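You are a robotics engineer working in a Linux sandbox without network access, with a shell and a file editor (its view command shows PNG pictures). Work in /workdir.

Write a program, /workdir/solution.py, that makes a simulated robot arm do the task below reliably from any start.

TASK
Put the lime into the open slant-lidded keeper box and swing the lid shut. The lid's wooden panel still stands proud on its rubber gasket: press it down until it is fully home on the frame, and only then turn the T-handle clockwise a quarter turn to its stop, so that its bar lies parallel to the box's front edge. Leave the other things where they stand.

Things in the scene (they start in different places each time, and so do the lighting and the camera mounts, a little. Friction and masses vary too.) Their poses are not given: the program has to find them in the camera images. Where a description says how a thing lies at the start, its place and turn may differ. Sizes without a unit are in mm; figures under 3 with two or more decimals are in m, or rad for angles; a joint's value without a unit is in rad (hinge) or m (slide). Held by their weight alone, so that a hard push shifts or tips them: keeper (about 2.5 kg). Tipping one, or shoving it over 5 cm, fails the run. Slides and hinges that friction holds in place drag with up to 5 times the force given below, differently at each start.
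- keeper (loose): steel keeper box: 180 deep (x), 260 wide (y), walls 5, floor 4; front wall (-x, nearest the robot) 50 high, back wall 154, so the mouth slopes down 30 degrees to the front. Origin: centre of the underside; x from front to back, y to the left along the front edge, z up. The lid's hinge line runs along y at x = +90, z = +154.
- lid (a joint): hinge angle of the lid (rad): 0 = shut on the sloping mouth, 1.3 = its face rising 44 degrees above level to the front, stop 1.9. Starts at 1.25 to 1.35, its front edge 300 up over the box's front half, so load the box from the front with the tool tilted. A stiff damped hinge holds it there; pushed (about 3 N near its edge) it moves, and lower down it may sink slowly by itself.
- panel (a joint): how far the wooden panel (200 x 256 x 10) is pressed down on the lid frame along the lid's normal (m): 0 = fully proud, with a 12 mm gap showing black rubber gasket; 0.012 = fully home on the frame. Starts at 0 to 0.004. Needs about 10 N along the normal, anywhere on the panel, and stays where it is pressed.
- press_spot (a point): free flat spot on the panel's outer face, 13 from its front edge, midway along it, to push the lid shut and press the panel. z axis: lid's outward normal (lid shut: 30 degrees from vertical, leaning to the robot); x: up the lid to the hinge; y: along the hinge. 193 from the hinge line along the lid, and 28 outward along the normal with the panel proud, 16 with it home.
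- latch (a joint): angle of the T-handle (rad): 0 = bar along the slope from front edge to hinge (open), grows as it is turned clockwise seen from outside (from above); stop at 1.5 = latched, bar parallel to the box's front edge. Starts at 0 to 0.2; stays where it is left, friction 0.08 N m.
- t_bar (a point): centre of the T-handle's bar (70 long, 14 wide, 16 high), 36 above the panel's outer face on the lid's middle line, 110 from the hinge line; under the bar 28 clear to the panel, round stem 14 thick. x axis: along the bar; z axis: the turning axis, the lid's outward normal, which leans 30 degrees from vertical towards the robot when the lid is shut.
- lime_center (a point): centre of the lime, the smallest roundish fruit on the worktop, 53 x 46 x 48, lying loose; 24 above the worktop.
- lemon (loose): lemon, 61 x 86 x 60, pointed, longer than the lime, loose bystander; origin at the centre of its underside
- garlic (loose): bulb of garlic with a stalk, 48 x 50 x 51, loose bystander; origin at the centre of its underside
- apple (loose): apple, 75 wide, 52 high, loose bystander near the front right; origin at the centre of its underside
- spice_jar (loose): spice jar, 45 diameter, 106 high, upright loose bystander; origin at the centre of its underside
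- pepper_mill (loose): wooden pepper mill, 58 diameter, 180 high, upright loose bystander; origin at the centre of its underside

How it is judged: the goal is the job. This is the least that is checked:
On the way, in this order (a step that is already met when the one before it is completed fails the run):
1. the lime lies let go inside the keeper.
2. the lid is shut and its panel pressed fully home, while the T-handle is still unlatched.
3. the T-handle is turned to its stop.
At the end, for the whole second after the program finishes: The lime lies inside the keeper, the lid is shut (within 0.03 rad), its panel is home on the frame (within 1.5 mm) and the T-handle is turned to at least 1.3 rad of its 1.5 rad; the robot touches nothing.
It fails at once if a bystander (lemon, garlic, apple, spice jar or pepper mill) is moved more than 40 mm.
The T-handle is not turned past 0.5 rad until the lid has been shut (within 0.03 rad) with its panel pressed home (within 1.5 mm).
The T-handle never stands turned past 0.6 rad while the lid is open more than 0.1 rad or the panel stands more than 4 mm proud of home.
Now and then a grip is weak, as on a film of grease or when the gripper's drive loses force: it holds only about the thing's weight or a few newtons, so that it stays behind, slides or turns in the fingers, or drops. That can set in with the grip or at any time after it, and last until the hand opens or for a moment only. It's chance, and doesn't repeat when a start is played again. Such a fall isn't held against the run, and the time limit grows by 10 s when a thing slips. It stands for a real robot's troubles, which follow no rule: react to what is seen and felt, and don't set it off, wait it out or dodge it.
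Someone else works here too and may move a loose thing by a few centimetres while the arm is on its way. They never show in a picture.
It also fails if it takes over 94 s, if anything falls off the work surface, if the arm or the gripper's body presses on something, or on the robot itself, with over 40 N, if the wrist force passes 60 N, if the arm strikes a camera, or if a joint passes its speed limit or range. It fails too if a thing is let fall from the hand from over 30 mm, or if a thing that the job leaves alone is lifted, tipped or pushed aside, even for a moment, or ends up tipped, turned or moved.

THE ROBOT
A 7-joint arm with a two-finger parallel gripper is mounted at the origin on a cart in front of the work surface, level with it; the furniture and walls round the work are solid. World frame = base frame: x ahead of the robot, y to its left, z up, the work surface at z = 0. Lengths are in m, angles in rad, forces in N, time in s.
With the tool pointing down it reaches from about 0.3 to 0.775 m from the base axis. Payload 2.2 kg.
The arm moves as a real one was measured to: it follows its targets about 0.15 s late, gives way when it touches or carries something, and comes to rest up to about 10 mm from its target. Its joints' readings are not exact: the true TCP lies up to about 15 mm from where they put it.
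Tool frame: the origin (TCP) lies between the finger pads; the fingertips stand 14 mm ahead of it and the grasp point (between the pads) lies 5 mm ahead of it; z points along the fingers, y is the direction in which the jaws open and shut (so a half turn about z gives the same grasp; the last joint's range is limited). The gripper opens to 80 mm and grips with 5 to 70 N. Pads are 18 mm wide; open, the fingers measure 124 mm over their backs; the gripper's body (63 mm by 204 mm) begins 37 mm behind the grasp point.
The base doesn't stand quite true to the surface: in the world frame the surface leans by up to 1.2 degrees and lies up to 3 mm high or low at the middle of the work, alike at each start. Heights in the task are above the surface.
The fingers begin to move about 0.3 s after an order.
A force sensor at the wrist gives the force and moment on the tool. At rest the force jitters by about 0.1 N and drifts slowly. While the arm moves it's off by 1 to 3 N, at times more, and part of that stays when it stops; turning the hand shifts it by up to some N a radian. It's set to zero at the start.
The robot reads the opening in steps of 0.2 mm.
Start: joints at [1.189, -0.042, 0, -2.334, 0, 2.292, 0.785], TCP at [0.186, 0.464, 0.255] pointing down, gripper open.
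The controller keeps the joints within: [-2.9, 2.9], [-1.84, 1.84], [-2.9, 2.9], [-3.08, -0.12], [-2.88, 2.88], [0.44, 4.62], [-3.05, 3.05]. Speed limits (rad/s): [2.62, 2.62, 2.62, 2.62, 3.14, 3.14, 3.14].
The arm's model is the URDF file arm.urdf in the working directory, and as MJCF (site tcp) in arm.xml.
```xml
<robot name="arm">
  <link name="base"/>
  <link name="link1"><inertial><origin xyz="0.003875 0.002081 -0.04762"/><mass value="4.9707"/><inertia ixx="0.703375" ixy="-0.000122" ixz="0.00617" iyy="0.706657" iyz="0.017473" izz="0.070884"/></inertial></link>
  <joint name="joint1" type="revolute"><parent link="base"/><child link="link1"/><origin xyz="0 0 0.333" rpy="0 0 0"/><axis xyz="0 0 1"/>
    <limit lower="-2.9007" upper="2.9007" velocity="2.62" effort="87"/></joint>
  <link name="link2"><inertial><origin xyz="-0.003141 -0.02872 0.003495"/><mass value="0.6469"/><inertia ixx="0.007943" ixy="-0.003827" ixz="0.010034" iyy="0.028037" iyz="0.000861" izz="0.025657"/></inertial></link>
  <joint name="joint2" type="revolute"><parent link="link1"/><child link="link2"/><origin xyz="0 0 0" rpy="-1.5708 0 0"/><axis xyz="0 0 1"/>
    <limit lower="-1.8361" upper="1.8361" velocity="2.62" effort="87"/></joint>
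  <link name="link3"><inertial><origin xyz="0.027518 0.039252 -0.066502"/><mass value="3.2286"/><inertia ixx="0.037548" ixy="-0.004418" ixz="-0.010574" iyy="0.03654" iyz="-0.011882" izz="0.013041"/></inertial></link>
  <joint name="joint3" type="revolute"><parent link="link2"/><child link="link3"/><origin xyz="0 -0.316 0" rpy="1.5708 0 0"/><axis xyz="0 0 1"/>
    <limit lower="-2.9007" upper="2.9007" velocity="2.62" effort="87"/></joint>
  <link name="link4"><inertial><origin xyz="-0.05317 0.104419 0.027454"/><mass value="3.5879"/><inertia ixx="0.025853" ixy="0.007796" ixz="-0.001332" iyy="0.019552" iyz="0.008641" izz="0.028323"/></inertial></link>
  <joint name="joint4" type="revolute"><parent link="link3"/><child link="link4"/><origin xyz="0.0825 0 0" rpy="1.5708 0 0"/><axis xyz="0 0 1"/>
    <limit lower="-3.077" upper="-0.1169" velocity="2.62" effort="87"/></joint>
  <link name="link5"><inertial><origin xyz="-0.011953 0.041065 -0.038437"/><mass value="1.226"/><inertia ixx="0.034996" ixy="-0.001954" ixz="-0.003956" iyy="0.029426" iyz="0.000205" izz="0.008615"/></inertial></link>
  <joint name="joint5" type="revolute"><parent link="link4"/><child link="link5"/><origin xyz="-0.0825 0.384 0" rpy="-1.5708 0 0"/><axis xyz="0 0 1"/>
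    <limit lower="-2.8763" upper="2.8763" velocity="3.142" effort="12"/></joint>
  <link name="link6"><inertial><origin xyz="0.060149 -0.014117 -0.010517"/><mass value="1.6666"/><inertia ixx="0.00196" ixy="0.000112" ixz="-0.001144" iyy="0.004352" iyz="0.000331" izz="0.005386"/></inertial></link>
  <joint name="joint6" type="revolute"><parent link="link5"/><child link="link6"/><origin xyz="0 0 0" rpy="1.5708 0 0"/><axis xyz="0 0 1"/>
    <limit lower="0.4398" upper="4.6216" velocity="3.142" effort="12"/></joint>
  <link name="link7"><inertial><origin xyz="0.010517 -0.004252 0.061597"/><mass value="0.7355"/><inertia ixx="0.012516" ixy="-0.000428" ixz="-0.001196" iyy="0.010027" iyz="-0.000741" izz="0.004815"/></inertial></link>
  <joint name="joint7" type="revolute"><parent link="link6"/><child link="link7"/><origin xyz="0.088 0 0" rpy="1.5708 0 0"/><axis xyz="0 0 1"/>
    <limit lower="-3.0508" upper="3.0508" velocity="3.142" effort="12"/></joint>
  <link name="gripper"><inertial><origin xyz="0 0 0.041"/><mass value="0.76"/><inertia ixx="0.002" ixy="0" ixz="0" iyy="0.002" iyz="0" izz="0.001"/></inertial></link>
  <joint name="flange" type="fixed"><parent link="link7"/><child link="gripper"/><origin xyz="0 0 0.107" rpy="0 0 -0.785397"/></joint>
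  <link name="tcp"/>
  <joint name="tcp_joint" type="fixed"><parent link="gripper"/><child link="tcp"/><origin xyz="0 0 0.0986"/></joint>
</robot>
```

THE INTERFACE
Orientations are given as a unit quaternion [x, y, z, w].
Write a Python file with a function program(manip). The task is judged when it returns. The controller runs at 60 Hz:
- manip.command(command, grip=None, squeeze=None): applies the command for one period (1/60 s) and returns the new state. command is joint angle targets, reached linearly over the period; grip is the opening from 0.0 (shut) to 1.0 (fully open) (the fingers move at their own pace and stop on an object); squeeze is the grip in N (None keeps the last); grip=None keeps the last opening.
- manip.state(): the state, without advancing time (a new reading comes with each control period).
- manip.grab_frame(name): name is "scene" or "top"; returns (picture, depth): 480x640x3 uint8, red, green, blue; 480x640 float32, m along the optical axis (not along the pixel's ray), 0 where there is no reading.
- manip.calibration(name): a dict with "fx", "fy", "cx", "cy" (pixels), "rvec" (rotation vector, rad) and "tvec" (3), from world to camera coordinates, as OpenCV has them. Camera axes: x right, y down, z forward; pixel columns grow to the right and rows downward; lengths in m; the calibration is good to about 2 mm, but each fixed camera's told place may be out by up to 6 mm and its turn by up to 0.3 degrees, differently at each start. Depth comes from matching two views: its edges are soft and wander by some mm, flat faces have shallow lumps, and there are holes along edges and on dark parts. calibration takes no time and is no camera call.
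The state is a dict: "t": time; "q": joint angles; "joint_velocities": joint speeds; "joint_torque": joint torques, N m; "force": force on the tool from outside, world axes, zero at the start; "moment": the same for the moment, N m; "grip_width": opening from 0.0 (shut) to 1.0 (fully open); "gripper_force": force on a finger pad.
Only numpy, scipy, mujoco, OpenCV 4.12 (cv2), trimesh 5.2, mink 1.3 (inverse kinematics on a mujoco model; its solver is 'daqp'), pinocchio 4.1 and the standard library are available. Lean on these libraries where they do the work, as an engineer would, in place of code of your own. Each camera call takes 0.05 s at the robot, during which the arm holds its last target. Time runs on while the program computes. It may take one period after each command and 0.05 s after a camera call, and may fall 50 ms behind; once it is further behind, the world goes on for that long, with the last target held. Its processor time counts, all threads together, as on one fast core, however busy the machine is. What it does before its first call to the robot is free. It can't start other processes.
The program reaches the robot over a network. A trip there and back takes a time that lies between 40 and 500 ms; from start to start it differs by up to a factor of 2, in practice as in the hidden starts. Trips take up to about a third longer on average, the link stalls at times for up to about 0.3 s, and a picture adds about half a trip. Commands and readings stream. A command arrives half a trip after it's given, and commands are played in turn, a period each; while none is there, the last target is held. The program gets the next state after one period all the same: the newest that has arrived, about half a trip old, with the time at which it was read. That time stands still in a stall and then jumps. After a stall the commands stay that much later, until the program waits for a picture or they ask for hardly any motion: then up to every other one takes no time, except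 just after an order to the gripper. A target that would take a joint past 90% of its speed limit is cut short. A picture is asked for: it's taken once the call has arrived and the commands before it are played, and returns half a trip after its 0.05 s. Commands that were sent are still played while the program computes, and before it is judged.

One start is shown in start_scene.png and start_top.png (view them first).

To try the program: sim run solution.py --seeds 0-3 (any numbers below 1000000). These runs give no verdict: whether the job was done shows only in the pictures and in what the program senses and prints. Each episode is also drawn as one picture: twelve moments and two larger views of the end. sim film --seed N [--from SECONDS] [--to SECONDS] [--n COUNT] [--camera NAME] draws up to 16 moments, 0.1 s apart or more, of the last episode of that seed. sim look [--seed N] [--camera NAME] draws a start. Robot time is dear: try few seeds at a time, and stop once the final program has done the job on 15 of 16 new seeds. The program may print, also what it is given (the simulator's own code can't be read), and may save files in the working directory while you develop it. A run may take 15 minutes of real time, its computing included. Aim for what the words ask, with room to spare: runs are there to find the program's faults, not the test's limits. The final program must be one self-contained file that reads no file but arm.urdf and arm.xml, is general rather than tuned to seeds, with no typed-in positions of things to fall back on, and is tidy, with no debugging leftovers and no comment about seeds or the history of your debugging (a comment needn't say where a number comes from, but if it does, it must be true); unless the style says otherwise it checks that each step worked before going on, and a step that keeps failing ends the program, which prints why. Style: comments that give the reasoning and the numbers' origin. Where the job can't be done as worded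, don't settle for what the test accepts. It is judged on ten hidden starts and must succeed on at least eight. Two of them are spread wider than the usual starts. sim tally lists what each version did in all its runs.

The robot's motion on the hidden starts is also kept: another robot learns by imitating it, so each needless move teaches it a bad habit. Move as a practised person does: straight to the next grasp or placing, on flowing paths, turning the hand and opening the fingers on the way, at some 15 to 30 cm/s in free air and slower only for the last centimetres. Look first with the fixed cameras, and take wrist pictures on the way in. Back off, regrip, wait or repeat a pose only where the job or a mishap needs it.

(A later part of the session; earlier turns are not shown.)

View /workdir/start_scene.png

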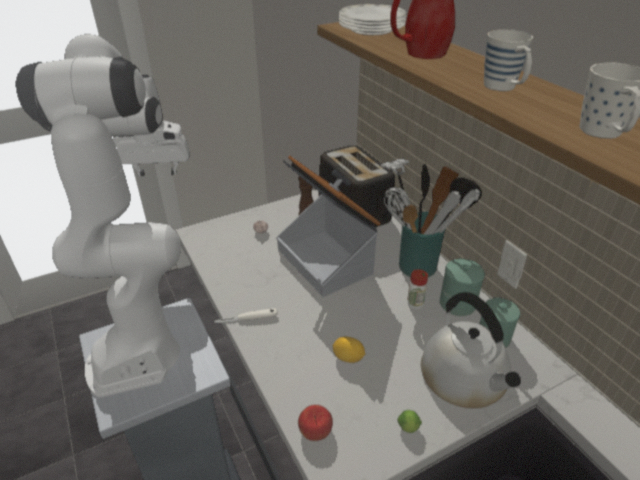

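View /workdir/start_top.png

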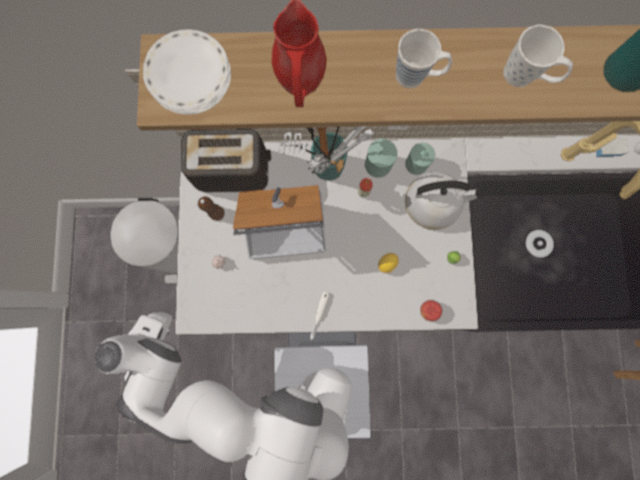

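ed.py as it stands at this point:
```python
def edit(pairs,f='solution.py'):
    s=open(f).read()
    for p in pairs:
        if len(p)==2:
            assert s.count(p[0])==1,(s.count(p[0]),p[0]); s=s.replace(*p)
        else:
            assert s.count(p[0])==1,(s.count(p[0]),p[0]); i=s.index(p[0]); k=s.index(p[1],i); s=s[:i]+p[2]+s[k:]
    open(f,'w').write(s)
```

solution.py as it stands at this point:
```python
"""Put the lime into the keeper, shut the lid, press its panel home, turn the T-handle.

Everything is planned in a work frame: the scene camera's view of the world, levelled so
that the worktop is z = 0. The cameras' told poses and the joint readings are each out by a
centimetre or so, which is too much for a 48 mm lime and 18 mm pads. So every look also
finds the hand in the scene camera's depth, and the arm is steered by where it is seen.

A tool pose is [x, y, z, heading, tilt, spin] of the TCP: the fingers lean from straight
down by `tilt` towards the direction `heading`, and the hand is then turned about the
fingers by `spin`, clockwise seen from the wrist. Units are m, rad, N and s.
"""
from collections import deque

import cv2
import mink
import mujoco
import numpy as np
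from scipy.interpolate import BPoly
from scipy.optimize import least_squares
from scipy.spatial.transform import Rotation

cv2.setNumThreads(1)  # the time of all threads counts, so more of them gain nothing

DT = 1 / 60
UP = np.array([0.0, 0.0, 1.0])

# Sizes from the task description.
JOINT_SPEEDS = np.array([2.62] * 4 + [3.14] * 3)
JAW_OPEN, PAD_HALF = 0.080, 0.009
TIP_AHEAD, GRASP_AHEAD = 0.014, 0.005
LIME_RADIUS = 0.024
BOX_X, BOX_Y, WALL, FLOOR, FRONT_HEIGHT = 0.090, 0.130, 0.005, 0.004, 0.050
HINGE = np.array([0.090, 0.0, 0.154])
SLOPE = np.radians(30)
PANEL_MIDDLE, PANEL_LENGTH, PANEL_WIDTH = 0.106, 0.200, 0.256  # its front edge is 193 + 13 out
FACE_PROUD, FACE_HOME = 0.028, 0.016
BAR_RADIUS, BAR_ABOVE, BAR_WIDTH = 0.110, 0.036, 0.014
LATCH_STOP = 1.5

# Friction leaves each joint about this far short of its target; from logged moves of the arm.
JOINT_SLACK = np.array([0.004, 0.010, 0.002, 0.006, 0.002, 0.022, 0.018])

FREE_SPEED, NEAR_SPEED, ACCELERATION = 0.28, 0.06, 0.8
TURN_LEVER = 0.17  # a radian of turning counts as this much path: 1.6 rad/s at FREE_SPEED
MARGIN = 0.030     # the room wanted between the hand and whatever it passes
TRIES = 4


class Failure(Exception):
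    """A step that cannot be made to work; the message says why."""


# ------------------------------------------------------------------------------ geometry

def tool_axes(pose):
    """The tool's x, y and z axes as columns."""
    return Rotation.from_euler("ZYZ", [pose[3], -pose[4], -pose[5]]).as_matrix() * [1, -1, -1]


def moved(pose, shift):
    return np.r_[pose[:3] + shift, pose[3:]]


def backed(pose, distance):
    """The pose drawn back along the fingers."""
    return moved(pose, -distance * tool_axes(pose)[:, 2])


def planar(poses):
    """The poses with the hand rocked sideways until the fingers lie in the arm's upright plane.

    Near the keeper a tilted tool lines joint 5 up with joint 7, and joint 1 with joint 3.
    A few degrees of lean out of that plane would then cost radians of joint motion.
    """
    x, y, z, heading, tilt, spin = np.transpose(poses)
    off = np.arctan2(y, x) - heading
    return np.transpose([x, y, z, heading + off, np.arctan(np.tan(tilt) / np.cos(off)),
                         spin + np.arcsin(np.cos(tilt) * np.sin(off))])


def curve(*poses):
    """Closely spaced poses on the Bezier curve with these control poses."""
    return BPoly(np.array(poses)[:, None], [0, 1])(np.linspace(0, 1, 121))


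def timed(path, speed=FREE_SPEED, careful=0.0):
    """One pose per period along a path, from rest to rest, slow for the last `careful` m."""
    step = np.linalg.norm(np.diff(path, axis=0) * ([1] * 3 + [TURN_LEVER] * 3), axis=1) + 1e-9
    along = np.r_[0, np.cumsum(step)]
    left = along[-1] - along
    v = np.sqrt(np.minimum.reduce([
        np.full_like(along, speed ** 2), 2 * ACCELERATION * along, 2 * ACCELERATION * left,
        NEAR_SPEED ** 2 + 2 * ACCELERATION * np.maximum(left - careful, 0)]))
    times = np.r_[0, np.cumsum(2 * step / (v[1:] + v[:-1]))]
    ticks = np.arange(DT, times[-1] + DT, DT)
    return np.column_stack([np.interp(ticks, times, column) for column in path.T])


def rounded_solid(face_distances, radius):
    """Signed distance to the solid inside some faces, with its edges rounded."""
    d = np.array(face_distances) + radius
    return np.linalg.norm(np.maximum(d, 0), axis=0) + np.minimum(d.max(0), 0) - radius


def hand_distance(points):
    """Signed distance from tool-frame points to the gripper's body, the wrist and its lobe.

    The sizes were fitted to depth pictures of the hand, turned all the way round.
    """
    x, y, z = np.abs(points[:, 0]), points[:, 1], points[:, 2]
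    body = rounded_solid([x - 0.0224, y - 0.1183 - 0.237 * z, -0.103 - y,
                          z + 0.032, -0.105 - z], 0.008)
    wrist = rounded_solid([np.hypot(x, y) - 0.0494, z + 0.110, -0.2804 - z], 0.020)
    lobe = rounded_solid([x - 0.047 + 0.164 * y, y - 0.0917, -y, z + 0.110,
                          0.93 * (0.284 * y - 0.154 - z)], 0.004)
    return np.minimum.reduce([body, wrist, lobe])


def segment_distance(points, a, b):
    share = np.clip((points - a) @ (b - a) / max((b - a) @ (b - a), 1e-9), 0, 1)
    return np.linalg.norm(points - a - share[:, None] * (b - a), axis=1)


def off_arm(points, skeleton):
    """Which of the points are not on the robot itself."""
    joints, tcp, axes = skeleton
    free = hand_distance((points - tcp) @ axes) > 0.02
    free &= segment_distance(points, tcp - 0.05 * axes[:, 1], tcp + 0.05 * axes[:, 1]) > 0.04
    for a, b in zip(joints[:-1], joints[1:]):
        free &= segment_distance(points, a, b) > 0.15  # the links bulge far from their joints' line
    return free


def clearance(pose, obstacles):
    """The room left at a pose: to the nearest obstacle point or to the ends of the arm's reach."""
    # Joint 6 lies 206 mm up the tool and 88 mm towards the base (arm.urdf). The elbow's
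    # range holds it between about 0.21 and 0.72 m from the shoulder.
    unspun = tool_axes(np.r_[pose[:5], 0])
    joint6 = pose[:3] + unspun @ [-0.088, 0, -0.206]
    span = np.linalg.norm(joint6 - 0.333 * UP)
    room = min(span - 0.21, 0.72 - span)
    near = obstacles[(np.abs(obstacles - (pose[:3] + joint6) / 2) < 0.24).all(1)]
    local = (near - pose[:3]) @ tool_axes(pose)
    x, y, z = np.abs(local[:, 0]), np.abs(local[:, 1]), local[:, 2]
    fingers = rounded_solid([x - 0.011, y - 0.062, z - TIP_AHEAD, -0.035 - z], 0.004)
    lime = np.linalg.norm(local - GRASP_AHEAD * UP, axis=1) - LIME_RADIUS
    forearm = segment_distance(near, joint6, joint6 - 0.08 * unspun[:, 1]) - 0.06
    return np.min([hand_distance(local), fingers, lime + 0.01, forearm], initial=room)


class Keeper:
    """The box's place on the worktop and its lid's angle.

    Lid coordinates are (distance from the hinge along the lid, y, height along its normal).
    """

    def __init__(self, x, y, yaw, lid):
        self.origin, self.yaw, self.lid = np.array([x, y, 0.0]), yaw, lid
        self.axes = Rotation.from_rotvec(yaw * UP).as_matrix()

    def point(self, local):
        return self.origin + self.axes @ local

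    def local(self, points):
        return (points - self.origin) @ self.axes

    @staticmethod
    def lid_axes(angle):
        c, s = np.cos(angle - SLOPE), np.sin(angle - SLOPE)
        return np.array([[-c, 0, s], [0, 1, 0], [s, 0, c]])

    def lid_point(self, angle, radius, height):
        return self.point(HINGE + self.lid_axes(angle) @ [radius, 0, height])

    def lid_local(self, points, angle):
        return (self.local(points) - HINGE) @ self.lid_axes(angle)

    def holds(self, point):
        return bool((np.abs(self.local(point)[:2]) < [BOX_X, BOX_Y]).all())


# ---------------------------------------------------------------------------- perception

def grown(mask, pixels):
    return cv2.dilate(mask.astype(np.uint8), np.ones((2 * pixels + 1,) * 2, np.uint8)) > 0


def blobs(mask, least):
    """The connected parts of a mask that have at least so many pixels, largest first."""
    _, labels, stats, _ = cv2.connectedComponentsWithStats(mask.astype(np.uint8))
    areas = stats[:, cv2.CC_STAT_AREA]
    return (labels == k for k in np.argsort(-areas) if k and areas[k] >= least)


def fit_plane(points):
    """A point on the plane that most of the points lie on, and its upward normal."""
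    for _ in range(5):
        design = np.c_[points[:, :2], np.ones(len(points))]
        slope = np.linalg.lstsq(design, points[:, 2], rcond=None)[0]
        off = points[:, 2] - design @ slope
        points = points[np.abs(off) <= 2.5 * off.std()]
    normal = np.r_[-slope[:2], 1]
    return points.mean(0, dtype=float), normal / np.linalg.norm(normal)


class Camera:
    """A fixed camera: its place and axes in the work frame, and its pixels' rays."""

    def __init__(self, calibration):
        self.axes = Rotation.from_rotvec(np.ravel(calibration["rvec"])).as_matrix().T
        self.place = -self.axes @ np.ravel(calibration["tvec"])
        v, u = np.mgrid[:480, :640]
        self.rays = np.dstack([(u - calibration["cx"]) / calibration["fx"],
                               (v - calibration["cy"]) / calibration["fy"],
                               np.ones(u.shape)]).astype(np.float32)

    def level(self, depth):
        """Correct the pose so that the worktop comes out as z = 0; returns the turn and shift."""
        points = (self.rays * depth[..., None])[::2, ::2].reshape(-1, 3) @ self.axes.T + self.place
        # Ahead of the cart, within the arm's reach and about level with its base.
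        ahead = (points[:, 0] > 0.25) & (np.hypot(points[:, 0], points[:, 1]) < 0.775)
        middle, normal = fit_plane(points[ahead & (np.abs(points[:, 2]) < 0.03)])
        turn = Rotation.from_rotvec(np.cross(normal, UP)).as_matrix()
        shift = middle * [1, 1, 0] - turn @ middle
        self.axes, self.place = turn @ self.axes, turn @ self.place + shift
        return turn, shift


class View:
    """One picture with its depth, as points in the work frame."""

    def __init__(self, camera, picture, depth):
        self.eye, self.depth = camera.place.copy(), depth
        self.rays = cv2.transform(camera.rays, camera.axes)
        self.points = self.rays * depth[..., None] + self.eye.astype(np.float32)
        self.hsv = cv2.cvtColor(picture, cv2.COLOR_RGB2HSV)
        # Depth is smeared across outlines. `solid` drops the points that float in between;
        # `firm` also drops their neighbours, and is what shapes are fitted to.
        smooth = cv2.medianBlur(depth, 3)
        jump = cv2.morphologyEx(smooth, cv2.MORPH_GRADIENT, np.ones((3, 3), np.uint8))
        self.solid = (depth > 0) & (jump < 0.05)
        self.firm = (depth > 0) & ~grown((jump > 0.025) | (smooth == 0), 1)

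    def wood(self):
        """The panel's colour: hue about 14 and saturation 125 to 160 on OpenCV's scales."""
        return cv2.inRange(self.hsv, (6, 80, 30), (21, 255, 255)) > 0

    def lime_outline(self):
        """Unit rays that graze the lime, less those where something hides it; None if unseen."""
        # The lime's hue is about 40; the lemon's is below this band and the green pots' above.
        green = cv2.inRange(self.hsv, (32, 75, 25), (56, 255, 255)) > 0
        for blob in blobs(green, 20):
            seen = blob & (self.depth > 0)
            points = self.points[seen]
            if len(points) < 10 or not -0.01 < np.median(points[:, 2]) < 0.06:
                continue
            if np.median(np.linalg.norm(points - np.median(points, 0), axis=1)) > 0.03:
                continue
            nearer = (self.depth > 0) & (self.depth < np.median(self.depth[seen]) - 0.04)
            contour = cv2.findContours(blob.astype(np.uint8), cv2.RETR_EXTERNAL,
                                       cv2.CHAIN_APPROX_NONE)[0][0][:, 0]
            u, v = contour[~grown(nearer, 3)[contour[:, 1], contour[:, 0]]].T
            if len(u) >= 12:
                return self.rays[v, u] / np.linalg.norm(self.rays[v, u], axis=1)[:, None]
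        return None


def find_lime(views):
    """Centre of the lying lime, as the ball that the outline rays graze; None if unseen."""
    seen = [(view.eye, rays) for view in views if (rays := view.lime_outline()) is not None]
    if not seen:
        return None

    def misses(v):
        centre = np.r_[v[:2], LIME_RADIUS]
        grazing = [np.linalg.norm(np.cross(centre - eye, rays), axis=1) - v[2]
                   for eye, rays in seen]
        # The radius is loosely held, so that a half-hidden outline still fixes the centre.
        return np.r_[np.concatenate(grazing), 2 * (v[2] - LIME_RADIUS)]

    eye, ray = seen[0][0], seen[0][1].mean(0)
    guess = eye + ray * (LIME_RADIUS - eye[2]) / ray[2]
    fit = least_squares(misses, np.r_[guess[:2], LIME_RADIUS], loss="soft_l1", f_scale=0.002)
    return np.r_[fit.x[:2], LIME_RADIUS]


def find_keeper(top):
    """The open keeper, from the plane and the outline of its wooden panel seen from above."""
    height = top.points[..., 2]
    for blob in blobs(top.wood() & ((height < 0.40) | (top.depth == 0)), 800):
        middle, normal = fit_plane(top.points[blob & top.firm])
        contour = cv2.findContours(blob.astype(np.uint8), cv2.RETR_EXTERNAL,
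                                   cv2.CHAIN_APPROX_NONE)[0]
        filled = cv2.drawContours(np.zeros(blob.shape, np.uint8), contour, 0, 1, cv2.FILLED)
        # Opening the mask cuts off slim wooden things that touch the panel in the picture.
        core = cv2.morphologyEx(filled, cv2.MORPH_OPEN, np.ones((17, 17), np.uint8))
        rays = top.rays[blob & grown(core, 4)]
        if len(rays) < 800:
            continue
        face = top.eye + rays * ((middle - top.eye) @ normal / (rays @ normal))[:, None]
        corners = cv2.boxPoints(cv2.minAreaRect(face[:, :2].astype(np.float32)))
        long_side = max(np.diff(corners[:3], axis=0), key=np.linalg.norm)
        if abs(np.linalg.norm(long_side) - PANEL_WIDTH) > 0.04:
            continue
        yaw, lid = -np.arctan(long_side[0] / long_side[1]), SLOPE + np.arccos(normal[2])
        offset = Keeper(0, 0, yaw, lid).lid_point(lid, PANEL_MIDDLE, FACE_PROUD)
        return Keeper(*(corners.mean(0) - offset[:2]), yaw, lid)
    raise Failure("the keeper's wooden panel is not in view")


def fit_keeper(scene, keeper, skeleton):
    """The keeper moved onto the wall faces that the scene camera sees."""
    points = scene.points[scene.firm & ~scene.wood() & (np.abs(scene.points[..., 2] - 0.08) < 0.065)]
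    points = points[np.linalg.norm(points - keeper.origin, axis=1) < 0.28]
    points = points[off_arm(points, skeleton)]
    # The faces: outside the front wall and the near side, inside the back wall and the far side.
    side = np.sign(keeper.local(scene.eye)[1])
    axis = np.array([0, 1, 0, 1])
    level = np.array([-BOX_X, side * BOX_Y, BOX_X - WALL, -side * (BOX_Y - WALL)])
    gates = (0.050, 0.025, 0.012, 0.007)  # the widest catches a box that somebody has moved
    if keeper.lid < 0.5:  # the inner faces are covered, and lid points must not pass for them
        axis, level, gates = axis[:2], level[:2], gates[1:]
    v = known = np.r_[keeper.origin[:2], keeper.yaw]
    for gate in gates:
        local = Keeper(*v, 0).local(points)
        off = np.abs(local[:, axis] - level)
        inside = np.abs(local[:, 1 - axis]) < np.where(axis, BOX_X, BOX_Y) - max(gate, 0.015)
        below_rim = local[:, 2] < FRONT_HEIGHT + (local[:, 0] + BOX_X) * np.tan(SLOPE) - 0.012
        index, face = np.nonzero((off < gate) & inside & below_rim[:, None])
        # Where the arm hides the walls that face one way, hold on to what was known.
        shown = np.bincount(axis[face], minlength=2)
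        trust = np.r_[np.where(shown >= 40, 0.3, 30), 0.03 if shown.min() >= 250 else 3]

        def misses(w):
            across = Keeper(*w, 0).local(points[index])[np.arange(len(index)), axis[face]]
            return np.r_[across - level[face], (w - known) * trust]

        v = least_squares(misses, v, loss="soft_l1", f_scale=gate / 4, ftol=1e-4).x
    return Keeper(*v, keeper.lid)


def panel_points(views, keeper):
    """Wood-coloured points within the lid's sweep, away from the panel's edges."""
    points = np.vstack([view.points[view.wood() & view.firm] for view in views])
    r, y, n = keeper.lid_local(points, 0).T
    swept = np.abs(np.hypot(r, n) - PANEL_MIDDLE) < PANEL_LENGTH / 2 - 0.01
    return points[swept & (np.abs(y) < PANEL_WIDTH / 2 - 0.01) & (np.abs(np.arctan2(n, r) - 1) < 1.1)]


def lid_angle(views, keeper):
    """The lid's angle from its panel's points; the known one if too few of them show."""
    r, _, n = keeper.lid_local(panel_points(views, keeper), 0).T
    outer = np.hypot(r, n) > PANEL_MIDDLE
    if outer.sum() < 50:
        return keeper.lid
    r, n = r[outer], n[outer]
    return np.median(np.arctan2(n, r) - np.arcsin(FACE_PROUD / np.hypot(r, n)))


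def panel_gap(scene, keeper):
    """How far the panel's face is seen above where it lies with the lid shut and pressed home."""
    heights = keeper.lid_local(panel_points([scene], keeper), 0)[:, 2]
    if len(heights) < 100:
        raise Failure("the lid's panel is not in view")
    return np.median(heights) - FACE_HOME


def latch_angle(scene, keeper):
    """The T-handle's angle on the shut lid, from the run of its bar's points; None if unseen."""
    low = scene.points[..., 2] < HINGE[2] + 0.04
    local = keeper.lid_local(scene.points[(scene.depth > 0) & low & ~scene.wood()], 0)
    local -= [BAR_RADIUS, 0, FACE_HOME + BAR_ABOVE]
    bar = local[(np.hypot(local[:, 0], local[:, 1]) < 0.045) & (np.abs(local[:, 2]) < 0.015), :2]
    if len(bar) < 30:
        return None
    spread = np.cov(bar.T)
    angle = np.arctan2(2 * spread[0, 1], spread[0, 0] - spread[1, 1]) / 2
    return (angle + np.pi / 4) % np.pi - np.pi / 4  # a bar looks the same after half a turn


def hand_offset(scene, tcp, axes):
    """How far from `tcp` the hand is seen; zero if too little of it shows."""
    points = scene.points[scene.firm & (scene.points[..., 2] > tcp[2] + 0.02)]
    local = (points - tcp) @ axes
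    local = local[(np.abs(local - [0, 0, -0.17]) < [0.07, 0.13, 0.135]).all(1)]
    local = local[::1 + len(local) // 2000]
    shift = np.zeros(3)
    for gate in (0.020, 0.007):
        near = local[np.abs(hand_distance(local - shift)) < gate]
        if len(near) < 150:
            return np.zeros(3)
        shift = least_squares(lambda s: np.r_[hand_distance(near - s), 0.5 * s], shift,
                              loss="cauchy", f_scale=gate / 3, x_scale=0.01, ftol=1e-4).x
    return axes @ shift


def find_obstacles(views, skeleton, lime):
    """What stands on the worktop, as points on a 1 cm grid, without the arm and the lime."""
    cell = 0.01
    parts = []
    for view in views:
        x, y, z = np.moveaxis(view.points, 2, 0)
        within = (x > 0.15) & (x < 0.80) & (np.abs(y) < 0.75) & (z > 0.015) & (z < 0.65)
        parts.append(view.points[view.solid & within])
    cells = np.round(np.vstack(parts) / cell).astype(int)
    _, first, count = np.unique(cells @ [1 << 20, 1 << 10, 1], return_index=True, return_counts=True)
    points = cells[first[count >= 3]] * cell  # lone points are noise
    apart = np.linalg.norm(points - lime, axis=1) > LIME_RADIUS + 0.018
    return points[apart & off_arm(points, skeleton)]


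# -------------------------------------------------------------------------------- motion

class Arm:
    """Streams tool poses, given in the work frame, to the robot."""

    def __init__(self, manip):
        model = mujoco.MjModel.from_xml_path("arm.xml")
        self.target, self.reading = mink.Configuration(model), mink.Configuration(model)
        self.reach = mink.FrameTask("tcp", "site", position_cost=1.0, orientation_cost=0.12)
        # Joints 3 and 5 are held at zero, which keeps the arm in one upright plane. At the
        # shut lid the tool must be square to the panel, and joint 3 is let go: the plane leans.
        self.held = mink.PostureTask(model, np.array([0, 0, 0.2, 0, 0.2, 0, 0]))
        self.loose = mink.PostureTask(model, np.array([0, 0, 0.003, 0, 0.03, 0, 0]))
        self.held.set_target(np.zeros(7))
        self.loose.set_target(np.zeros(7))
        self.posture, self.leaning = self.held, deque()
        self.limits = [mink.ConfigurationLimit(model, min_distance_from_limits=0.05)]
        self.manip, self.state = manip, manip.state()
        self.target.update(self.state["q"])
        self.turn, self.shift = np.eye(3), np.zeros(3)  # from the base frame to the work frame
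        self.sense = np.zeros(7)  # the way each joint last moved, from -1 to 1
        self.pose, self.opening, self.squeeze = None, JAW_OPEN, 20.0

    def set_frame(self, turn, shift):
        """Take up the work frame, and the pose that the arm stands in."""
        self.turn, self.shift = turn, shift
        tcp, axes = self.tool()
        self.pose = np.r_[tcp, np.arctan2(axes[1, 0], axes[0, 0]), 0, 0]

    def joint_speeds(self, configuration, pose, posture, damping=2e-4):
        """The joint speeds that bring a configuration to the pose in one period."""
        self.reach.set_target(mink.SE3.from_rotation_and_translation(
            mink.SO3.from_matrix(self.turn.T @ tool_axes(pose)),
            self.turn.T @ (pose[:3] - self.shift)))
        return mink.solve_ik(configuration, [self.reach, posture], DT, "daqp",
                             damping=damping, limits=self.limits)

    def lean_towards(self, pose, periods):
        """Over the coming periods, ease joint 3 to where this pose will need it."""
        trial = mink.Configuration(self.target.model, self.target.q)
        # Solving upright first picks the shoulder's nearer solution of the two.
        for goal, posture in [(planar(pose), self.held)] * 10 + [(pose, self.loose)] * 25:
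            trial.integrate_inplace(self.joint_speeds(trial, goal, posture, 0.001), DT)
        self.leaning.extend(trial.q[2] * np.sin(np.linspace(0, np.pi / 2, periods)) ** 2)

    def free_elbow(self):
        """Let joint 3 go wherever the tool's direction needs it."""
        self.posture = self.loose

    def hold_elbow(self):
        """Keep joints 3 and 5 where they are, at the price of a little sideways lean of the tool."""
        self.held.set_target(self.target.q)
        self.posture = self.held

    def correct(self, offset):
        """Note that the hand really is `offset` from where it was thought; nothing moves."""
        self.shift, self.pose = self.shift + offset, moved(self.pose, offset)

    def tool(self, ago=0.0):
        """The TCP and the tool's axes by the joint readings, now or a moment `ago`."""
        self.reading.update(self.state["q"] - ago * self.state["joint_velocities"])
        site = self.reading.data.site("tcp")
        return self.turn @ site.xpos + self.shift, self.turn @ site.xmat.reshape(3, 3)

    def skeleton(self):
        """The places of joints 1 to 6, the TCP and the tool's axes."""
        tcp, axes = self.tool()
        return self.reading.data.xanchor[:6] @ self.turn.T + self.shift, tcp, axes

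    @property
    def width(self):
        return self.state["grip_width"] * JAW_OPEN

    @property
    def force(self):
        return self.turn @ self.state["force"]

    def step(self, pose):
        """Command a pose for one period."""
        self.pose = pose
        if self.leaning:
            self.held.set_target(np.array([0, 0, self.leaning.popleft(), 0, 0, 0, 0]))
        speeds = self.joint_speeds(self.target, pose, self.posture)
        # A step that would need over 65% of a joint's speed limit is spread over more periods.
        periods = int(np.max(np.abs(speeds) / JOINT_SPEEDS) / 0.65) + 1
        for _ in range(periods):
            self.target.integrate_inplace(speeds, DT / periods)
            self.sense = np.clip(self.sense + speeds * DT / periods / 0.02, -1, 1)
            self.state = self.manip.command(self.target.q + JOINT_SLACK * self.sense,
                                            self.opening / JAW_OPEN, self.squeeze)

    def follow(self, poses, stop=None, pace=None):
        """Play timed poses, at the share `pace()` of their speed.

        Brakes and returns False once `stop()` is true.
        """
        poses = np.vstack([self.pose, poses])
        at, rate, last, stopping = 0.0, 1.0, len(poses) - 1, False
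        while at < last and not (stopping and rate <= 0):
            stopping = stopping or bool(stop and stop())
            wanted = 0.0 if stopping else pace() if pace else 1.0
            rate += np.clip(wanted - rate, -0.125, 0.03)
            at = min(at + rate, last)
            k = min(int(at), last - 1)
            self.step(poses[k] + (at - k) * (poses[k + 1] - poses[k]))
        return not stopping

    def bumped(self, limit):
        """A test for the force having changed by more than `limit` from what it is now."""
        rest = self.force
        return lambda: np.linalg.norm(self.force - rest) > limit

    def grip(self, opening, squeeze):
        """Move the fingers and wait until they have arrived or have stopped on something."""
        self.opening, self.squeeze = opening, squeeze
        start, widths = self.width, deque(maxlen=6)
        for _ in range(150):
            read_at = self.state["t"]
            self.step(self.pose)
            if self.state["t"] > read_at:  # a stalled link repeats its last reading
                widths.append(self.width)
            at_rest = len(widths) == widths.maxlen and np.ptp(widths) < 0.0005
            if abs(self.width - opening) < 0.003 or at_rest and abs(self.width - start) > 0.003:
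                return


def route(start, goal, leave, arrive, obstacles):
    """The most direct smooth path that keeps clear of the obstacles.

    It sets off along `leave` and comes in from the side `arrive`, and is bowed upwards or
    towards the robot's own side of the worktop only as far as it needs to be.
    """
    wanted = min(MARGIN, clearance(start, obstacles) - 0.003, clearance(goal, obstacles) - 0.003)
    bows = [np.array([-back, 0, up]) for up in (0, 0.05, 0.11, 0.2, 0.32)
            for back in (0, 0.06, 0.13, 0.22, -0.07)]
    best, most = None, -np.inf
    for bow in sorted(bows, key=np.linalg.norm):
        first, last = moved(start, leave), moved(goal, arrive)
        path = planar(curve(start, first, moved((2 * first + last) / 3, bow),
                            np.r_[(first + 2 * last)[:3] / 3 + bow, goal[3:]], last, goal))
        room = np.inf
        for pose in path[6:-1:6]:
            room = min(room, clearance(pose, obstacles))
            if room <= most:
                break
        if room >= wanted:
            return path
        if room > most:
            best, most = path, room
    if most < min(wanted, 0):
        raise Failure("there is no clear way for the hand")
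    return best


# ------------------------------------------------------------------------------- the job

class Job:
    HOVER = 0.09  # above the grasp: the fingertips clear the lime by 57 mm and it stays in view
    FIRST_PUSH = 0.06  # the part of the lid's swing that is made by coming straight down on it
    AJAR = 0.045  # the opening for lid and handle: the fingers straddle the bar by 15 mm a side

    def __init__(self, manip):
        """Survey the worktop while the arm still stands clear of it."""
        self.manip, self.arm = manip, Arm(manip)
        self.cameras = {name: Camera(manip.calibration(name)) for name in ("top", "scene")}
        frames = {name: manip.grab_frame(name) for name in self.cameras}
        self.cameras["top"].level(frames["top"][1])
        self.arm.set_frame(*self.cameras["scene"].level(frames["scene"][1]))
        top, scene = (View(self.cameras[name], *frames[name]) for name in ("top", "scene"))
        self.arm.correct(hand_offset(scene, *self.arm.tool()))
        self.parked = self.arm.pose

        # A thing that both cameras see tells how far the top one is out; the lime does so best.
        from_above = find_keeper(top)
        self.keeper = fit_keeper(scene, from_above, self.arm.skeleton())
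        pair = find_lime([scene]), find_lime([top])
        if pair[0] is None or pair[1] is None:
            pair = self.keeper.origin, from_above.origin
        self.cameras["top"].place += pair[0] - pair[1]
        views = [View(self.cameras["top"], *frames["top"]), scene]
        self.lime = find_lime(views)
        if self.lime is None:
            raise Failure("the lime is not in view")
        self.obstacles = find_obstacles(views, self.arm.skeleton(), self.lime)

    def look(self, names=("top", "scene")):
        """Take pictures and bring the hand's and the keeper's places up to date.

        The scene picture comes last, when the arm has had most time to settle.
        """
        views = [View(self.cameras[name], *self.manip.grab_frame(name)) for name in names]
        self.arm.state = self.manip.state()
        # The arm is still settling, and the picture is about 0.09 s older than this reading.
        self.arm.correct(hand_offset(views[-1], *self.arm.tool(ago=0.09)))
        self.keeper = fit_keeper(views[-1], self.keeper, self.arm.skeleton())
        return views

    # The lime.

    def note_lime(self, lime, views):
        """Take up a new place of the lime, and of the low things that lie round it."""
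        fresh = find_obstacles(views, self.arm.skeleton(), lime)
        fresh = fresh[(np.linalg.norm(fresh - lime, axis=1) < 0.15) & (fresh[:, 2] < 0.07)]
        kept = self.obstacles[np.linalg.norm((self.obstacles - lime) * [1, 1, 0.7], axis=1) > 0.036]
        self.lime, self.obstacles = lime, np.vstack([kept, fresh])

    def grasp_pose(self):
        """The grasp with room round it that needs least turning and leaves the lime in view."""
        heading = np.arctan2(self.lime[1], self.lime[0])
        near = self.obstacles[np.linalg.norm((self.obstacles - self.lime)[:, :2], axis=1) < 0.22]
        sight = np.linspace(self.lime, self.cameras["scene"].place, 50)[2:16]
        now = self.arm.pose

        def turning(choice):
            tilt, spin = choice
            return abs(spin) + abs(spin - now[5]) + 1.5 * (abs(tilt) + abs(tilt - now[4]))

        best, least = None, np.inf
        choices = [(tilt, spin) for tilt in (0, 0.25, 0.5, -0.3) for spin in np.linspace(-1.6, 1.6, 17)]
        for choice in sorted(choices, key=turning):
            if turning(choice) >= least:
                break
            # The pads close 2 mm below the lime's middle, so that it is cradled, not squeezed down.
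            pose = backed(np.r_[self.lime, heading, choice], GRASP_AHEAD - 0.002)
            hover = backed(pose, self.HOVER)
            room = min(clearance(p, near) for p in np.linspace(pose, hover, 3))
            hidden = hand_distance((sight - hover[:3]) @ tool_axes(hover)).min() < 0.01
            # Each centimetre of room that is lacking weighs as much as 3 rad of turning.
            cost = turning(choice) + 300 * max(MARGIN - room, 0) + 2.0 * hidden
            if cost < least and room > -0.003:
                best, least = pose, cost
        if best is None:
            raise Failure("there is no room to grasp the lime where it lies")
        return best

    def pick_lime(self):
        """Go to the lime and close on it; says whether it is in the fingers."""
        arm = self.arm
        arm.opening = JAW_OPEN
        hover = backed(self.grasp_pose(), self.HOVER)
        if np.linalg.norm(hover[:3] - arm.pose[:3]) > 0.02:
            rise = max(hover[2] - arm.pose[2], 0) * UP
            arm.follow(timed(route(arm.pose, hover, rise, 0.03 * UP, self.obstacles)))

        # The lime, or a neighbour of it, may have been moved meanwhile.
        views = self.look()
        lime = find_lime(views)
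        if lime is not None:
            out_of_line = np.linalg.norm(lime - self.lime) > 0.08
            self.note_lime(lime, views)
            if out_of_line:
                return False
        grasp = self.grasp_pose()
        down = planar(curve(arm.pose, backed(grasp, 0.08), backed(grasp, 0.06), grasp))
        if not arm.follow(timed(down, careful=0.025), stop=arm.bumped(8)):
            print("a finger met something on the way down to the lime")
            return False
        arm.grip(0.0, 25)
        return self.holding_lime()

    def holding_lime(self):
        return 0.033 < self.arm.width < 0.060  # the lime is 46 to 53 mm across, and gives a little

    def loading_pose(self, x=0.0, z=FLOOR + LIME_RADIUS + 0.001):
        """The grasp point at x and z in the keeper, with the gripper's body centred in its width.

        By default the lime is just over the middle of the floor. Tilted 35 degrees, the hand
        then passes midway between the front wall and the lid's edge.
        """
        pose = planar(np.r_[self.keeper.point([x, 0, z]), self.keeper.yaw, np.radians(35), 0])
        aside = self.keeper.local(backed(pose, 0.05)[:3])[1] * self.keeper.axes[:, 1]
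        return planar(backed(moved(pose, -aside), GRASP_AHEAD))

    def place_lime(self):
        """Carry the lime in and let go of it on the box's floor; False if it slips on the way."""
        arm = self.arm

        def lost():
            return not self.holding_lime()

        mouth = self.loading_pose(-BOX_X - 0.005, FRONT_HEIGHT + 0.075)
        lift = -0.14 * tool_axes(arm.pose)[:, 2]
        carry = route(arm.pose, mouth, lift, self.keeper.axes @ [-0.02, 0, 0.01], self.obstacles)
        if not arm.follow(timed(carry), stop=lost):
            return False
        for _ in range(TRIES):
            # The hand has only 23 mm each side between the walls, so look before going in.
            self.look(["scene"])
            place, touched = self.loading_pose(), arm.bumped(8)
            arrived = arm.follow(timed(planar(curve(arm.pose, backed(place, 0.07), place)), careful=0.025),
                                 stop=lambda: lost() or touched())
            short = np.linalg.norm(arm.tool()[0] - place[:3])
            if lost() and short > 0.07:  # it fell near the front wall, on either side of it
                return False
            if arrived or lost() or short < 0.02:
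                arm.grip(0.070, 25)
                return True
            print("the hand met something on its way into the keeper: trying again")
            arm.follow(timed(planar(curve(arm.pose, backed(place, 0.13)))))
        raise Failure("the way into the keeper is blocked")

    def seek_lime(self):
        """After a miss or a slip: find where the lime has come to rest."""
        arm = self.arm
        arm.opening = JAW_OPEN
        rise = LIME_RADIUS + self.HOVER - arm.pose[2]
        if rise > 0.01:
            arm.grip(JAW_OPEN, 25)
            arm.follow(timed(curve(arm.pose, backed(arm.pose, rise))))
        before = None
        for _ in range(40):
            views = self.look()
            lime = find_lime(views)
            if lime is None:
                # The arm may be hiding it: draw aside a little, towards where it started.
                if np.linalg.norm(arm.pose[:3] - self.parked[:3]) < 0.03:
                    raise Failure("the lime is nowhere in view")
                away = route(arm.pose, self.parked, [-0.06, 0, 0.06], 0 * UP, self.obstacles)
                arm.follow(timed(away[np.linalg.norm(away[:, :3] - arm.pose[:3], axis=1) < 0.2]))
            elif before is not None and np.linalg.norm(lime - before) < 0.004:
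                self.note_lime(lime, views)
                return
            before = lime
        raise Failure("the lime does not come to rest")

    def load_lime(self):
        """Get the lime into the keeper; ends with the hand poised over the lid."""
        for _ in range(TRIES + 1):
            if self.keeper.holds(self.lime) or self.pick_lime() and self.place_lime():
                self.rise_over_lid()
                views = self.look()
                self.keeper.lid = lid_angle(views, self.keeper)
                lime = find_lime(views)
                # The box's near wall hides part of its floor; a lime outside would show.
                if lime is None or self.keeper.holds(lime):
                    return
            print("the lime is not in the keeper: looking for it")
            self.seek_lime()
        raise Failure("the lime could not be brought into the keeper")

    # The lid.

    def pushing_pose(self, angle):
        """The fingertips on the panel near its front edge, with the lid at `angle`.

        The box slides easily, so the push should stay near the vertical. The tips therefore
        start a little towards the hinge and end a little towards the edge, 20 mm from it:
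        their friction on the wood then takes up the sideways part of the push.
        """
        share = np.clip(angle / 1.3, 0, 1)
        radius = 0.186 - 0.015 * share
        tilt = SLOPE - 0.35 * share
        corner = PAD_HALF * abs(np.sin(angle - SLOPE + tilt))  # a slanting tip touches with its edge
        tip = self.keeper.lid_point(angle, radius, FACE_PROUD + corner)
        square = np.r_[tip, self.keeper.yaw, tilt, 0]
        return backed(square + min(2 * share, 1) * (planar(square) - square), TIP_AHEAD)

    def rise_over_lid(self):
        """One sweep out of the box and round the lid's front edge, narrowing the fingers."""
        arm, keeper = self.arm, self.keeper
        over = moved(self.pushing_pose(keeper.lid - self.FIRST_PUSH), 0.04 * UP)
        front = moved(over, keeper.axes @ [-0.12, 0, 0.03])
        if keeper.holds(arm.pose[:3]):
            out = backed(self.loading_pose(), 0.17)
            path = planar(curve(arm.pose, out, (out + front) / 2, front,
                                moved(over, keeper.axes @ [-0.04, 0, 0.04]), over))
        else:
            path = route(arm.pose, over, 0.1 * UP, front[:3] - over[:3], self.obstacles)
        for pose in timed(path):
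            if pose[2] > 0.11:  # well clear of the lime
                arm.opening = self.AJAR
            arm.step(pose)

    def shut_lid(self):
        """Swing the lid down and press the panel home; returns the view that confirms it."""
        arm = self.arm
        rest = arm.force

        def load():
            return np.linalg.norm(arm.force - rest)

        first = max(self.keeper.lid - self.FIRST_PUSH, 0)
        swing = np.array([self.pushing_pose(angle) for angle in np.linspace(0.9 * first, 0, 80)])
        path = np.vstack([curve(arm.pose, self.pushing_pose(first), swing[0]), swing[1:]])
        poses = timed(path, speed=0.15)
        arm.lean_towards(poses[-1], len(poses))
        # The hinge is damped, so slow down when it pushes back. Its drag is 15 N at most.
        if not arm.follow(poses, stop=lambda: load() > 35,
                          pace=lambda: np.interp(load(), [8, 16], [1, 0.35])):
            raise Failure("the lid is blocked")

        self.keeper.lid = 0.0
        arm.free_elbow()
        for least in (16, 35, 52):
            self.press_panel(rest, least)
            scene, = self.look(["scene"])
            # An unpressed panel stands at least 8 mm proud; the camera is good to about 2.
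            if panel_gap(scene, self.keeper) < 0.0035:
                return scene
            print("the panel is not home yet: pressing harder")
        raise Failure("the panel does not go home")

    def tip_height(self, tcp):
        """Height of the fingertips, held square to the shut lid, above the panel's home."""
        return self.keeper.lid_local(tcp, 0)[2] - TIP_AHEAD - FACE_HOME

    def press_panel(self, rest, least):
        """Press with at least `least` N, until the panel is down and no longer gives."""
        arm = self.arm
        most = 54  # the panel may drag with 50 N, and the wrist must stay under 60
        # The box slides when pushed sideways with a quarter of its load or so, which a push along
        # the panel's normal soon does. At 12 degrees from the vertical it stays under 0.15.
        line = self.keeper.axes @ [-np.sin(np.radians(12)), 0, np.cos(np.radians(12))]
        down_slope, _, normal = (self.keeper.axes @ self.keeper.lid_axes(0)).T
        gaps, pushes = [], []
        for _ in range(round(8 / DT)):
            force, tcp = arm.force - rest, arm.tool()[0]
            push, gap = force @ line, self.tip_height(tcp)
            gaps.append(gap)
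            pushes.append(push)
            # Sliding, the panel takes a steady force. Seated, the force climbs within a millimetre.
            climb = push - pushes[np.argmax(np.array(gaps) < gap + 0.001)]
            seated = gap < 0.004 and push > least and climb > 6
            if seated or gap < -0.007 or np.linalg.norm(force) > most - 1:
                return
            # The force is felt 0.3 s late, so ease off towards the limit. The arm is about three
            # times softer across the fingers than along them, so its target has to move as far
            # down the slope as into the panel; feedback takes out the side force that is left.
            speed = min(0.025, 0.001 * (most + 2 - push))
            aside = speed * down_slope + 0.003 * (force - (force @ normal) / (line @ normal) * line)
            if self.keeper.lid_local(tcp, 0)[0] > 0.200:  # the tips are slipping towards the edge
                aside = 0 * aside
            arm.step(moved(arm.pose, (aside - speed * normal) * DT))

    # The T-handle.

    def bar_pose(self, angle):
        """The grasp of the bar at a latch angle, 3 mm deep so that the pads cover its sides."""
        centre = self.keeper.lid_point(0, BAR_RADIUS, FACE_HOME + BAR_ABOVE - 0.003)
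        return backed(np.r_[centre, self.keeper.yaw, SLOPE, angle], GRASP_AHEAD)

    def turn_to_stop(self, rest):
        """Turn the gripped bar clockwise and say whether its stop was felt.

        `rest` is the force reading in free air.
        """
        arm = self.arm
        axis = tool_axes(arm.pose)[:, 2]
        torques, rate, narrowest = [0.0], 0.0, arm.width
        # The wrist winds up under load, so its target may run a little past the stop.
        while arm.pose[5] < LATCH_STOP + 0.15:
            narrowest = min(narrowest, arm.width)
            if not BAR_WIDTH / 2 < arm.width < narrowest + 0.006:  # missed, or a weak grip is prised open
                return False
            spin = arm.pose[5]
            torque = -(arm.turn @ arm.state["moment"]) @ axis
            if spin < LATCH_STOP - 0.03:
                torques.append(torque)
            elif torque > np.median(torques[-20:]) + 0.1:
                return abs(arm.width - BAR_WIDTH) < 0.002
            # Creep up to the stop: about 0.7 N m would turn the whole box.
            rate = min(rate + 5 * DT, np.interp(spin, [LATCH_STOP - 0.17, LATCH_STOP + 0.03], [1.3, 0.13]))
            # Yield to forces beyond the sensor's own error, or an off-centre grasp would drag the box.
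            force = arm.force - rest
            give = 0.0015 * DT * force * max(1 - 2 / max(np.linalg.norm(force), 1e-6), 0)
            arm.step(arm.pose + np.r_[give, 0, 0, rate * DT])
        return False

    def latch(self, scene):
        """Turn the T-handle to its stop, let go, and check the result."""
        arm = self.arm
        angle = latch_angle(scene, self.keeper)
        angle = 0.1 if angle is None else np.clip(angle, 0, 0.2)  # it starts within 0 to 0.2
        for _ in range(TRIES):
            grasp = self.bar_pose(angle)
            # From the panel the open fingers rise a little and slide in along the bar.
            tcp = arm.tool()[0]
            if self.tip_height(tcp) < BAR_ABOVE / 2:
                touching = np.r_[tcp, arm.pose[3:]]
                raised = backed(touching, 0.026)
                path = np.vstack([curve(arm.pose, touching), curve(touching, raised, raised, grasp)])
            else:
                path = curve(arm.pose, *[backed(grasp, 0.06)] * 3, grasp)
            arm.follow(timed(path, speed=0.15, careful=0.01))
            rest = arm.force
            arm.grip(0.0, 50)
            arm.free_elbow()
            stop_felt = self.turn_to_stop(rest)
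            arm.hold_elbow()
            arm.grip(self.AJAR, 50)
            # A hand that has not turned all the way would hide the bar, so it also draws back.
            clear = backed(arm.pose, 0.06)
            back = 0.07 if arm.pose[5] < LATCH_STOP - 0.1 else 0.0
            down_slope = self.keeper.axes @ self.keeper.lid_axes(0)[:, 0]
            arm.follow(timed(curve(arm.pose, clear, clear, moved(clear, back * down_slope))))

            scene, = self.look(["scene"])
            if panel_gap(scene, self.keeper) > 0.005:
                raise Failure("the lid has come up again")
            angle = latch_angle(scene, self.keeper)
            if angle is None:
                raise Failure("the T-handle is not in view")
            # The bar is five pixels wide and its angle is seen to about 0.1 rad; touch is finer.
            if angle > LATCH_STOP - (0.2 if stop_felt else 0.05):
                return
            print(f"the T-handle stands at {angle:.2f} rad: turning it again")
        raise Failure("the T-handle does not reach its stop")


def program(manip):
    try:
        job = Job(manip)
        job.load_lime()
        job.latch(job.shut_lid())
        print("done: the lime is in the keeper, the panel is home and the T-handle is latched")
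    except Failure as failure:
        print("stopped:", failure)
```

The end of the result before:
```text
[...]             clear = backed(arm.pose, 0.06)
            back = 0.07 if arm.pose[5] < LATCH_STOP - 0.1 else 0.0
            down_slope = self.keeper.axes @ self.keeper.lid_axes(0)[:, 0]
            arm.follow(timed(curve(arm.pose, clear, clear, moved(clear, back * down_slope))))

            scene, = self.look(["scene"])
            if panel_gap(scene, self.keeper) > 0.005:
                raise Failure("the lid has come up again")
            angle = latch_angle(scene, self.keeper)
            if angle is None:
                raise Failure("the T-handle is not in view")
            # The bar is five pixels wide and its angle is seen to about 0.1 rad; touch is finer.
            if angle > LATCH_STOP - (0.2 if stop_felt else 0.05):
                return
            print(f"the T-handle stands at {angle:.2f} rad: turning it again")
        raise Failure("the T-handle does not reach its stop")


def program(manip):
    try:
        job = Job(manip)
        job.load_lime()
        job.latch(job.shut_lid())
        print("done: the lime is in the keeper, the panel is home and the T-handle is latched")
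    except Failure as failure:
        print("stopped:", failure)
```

```bash
cd /workdir; python - <<'E'
from ed import edit
edit([
('        """A test for the force having','    def grip(','''        """A test, to be called each period, for the force having changed by over `limit`."""
        rest = self.force
        recent = deque([rest] * 6, maxlen=6)  # 0.1 s, which evens out the jolts of free motion

        def test():
            recent.append(self.force)
            return np.linalg.norm(np.mean(recent, axis=0) - rest) > limit

        return test

'''),
('timed(down, careful=0.025)','timed(down, speed=0.18, careful=0.025)'),
('seated = gap < 0.004 and','seated = gap < 0.006 and'),
('''            aside = speed * down_slope + 0.003 * (force - (force @ normal) / (line @ normal) * line)
            if self.keeper.lid_local(tcp, 0)[0] > 0.200:  # the tips are slipping towards the edge
                aside = 0 * aside
''','''            side_force = force - (force @ normal) / (line @ normal) * line
            # Not before the tips bear on the wood, nor once they have slipped near its edge.
            bearing = push > 5 and self.keeper.lid_local(tcp, 0)[0] < 0.200
            aside = speed * down_slope + 0.003 * side_force if bearing else 0
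'''),
('''the camera is good to about 2.
            if panel_gap(scene, self.keeper) < 0.0035:''','''the camera is good to 2 or 3.
            if panel_gap(scene, self.keeper) < 0.003:'''),
('np.ones((17, 17), np.uint8)','np.ones((21, 21), np.uint8)'),
('grown(core, 4)','grown(core, 5)'),
('- PANEL_WIDTH) > 0.04','- PANEL_WIDTH) > 0.06'),
('''        before = None
''','''        before, at_keeper = None, np.linalg.norm(arm.pose[:3] - self.keeper.origin) < 0.2
'''),
('''                if np.linalg.norm(arm.pose[:3] - self.parked[:3]) < 0.03:
                    raise Failure("the lime is nowhere in view")
''','''                if np.linalg.norm(arm.pose[:3] - self.parked[:3]) < 0.03:
                    if not at_keeper:
                        raise Failure("the lime is nowhere in view")
                    self.lime = self.keeper.origin  # it fell at the box and is not beside it
                    return
'''),
('''                if lime is None or self.keeper.holds(lime):
''','''                if lime is None:
                    print("the lime is out of sight: taking it to lie behind the keeper's wall")
                if lime is None or self.keeper.holds(lime):
'''),
('the fingertips clear the lime by 57 mm and it stays in view','the fingertips clear the lime by 55 mm, and it stays in view'),
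('# Creep up to the stop: about 0.7 N m would turn the whole box.','# Creep up to the stop, or the whole box is turned with it.'),
('''            arrived = arm.follow(timed(planar(curve(arm.pose, backed(place, 0.07), place)), careful=0.025),
                                 stop=lambda: lost() or touched())
''','''            inward = planar(curve(arm.pose, backed(place, 0.07), place))
            arrived = arm.follow(timed(inward, speed=0.2, careful=0.025),
                                 stop=lambda: lost() or touched())
'''),
('''    lime = np.linalg.norm(local - GRASP_AHEAD * UP, axis=1) - LIME_RADIUS
''','''    # A held lime, counted 10 mm small so that a lying one's neighbours do not rule out its grasp.
    lime = np.linalg.norm(local - GRASP_AHEAD * UP, axis=1) - (LIME_RADIUS - 0.01)
'''),
('lime + 0.01, forearm','lime, forearm'),
('its angle is seen to about 0.1 rad; touch is finer.','its angle is seen only to 0.1 or 0.2 rad; touch is finer.'),
('(0.2 if stop_felt else 0.05)','(0.25 if stop_felt else 0.05)'),
('''# Friction leaves each joint about this far short of its target; from logged moves of the arm.''','''# Friction leaves each joint roughly this far short of its target, going by logged moves.'''),
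])
E
awk 'length>106{print FILENAME": "FNR}' solution.py; OMP_NUM_THREADS=1 python off.py | grep keeper | cut -c1-70; sim run solution.py --seeds 100-107 | grep -v "drawn\|printed"
```

```text
solution.py: 887
keeper [0.571  0.0418] yaw -0.196 -0.187 lid 1.317 1.305 lime [ 0.4556
keeper [0.5693 0.1274] yaw 0.191 0.166 lid 1.311 1.271 lime [ 0.4349 -
keeper [0.5509 0.0545] yaw -0.160 -0.159 lid 1.335 1.314 lime [ 0.4283
keeper [0.5414 0.0381] yaw 0.026 0.036 lid 1.341 1.329 lime [0.5072 0.
keeper [0.5763 0.0689] yaw -0.171 -0.171 lid 1.319 1.326 lime [ 0.4549
keeper [0.5791 0.1079] yaw -0.084 -0.092 lid 1.292 1.299 lime [ 0.4234
keeper [0.5676 0.0557] yaw -0.054 -0.034 lid 1.337 1.324 lime [ 0.5377
keeper [0.5695 0.1208] yaw -0.114 -0.104 lid 1.319 1.317 lime [0.3663 
keeper [0.5827 0.0518] yaw 0.105 0.107 lid 1.322 1.315 lime [ 0.3913 -
keeper [0.5888 0.0377] yaw -0.139 -0.136 lid 1.260 1.259 lime [ 0.519 
keeper [0.5608 0.1271] yaw 0.120 0.114 lid 1.293 1.288 lime [ 0.3381 -
keeper [0.5384 0.0697] yaw -0.188 -0.180 lid 1.288 1.291 lime [0.3228 
seed 100: ran (22.72 s, 0.06 s of it while the program computed)
  peaks (forces smoothed over 0.04 s; joint_speed as a share of its limit): {'wrist_N': 31.84, 'joint_speed': 0.48}
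    done: the lime is in the keeper, the panel is home and the T-handle is latched
seed 101: ran (19.88 s, 0.16 s of it while the program computed)
  peaks (forces smoothed over 0.04 s; joint_speed as a share of its limit): {'wrist_N': 21.79, 'joint_speed': 0.49}
    done: the lime is in the keeper, the panel is home and the T-handle is latched
seed 102: ran (28.21 s, 0.13 s of it while the program computed)
  peaks (forces smoothed over 0.04 s; joint_speed as a share of its limit): {'wrist_N': 28.19, 'joint_speed': 0.51}; upsets: ['lime was moved 26 mm at 3.6 s']
    the lime is not in the keeper: looking for it
    done: the lime is in the keeper, the panel is home and the T-handle is latched
seed 103: ran (22.48 s, 0.05 s of it while the program computed)
  peaks (forces smoothed over 0.04 s; joint_speed as a share of its limit): {'wrist_N': 23.85, 'joint_speed': 0.51}; upsets: ['lime was moved 18 mm at 2.7 s']
    done: the lime is in the keeper, the panel is home and the T-handle is latched
seed 104: ran (23.19 s, 0.14 s of it while the program computed)
  peaks (forces smoothed over 0.04 s; joint_speed as a share of its limit): {'wrist_N': 28.24, 'joint_speed': 0.49}
    done: the lime is in the keeper, the panel is home and the T-handle is latched
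seed 105: ran (20.31 s, 0.2 s of it while the program computed)
  peaks (forces smoothed over 0.04 s; joint_speed as a share of its limit): {'wrist_N': 32.12, 'joint_speed': 0.48}; upsets: ['lime was moved 29 mm at 1.5 s']
    done: the lime is in the keeper, the panel is home and the T-handle is latched
seed 106: ran (23.41 s, 0.28 s of it while the program computed)
  peaks (forces smoothed over 0.04 s; joint_speed as a share of its limit): {'wrist_N': 22.48, 'joint_speed': 0.48}
    done: the lime is in the keeper, the panel is home and the T-handle is latched
seed 107: ran (22.06 s, 0.21 s of it while the program computed)
  peaks (forces smoothed over 0.04 s; joint_speed as a share of its limit): {'wrist_N': 21.74, 'joint_speed': 0.49}
    done: the lime is in the keeper, the panel is home and the T-handle is latched
8 run
```

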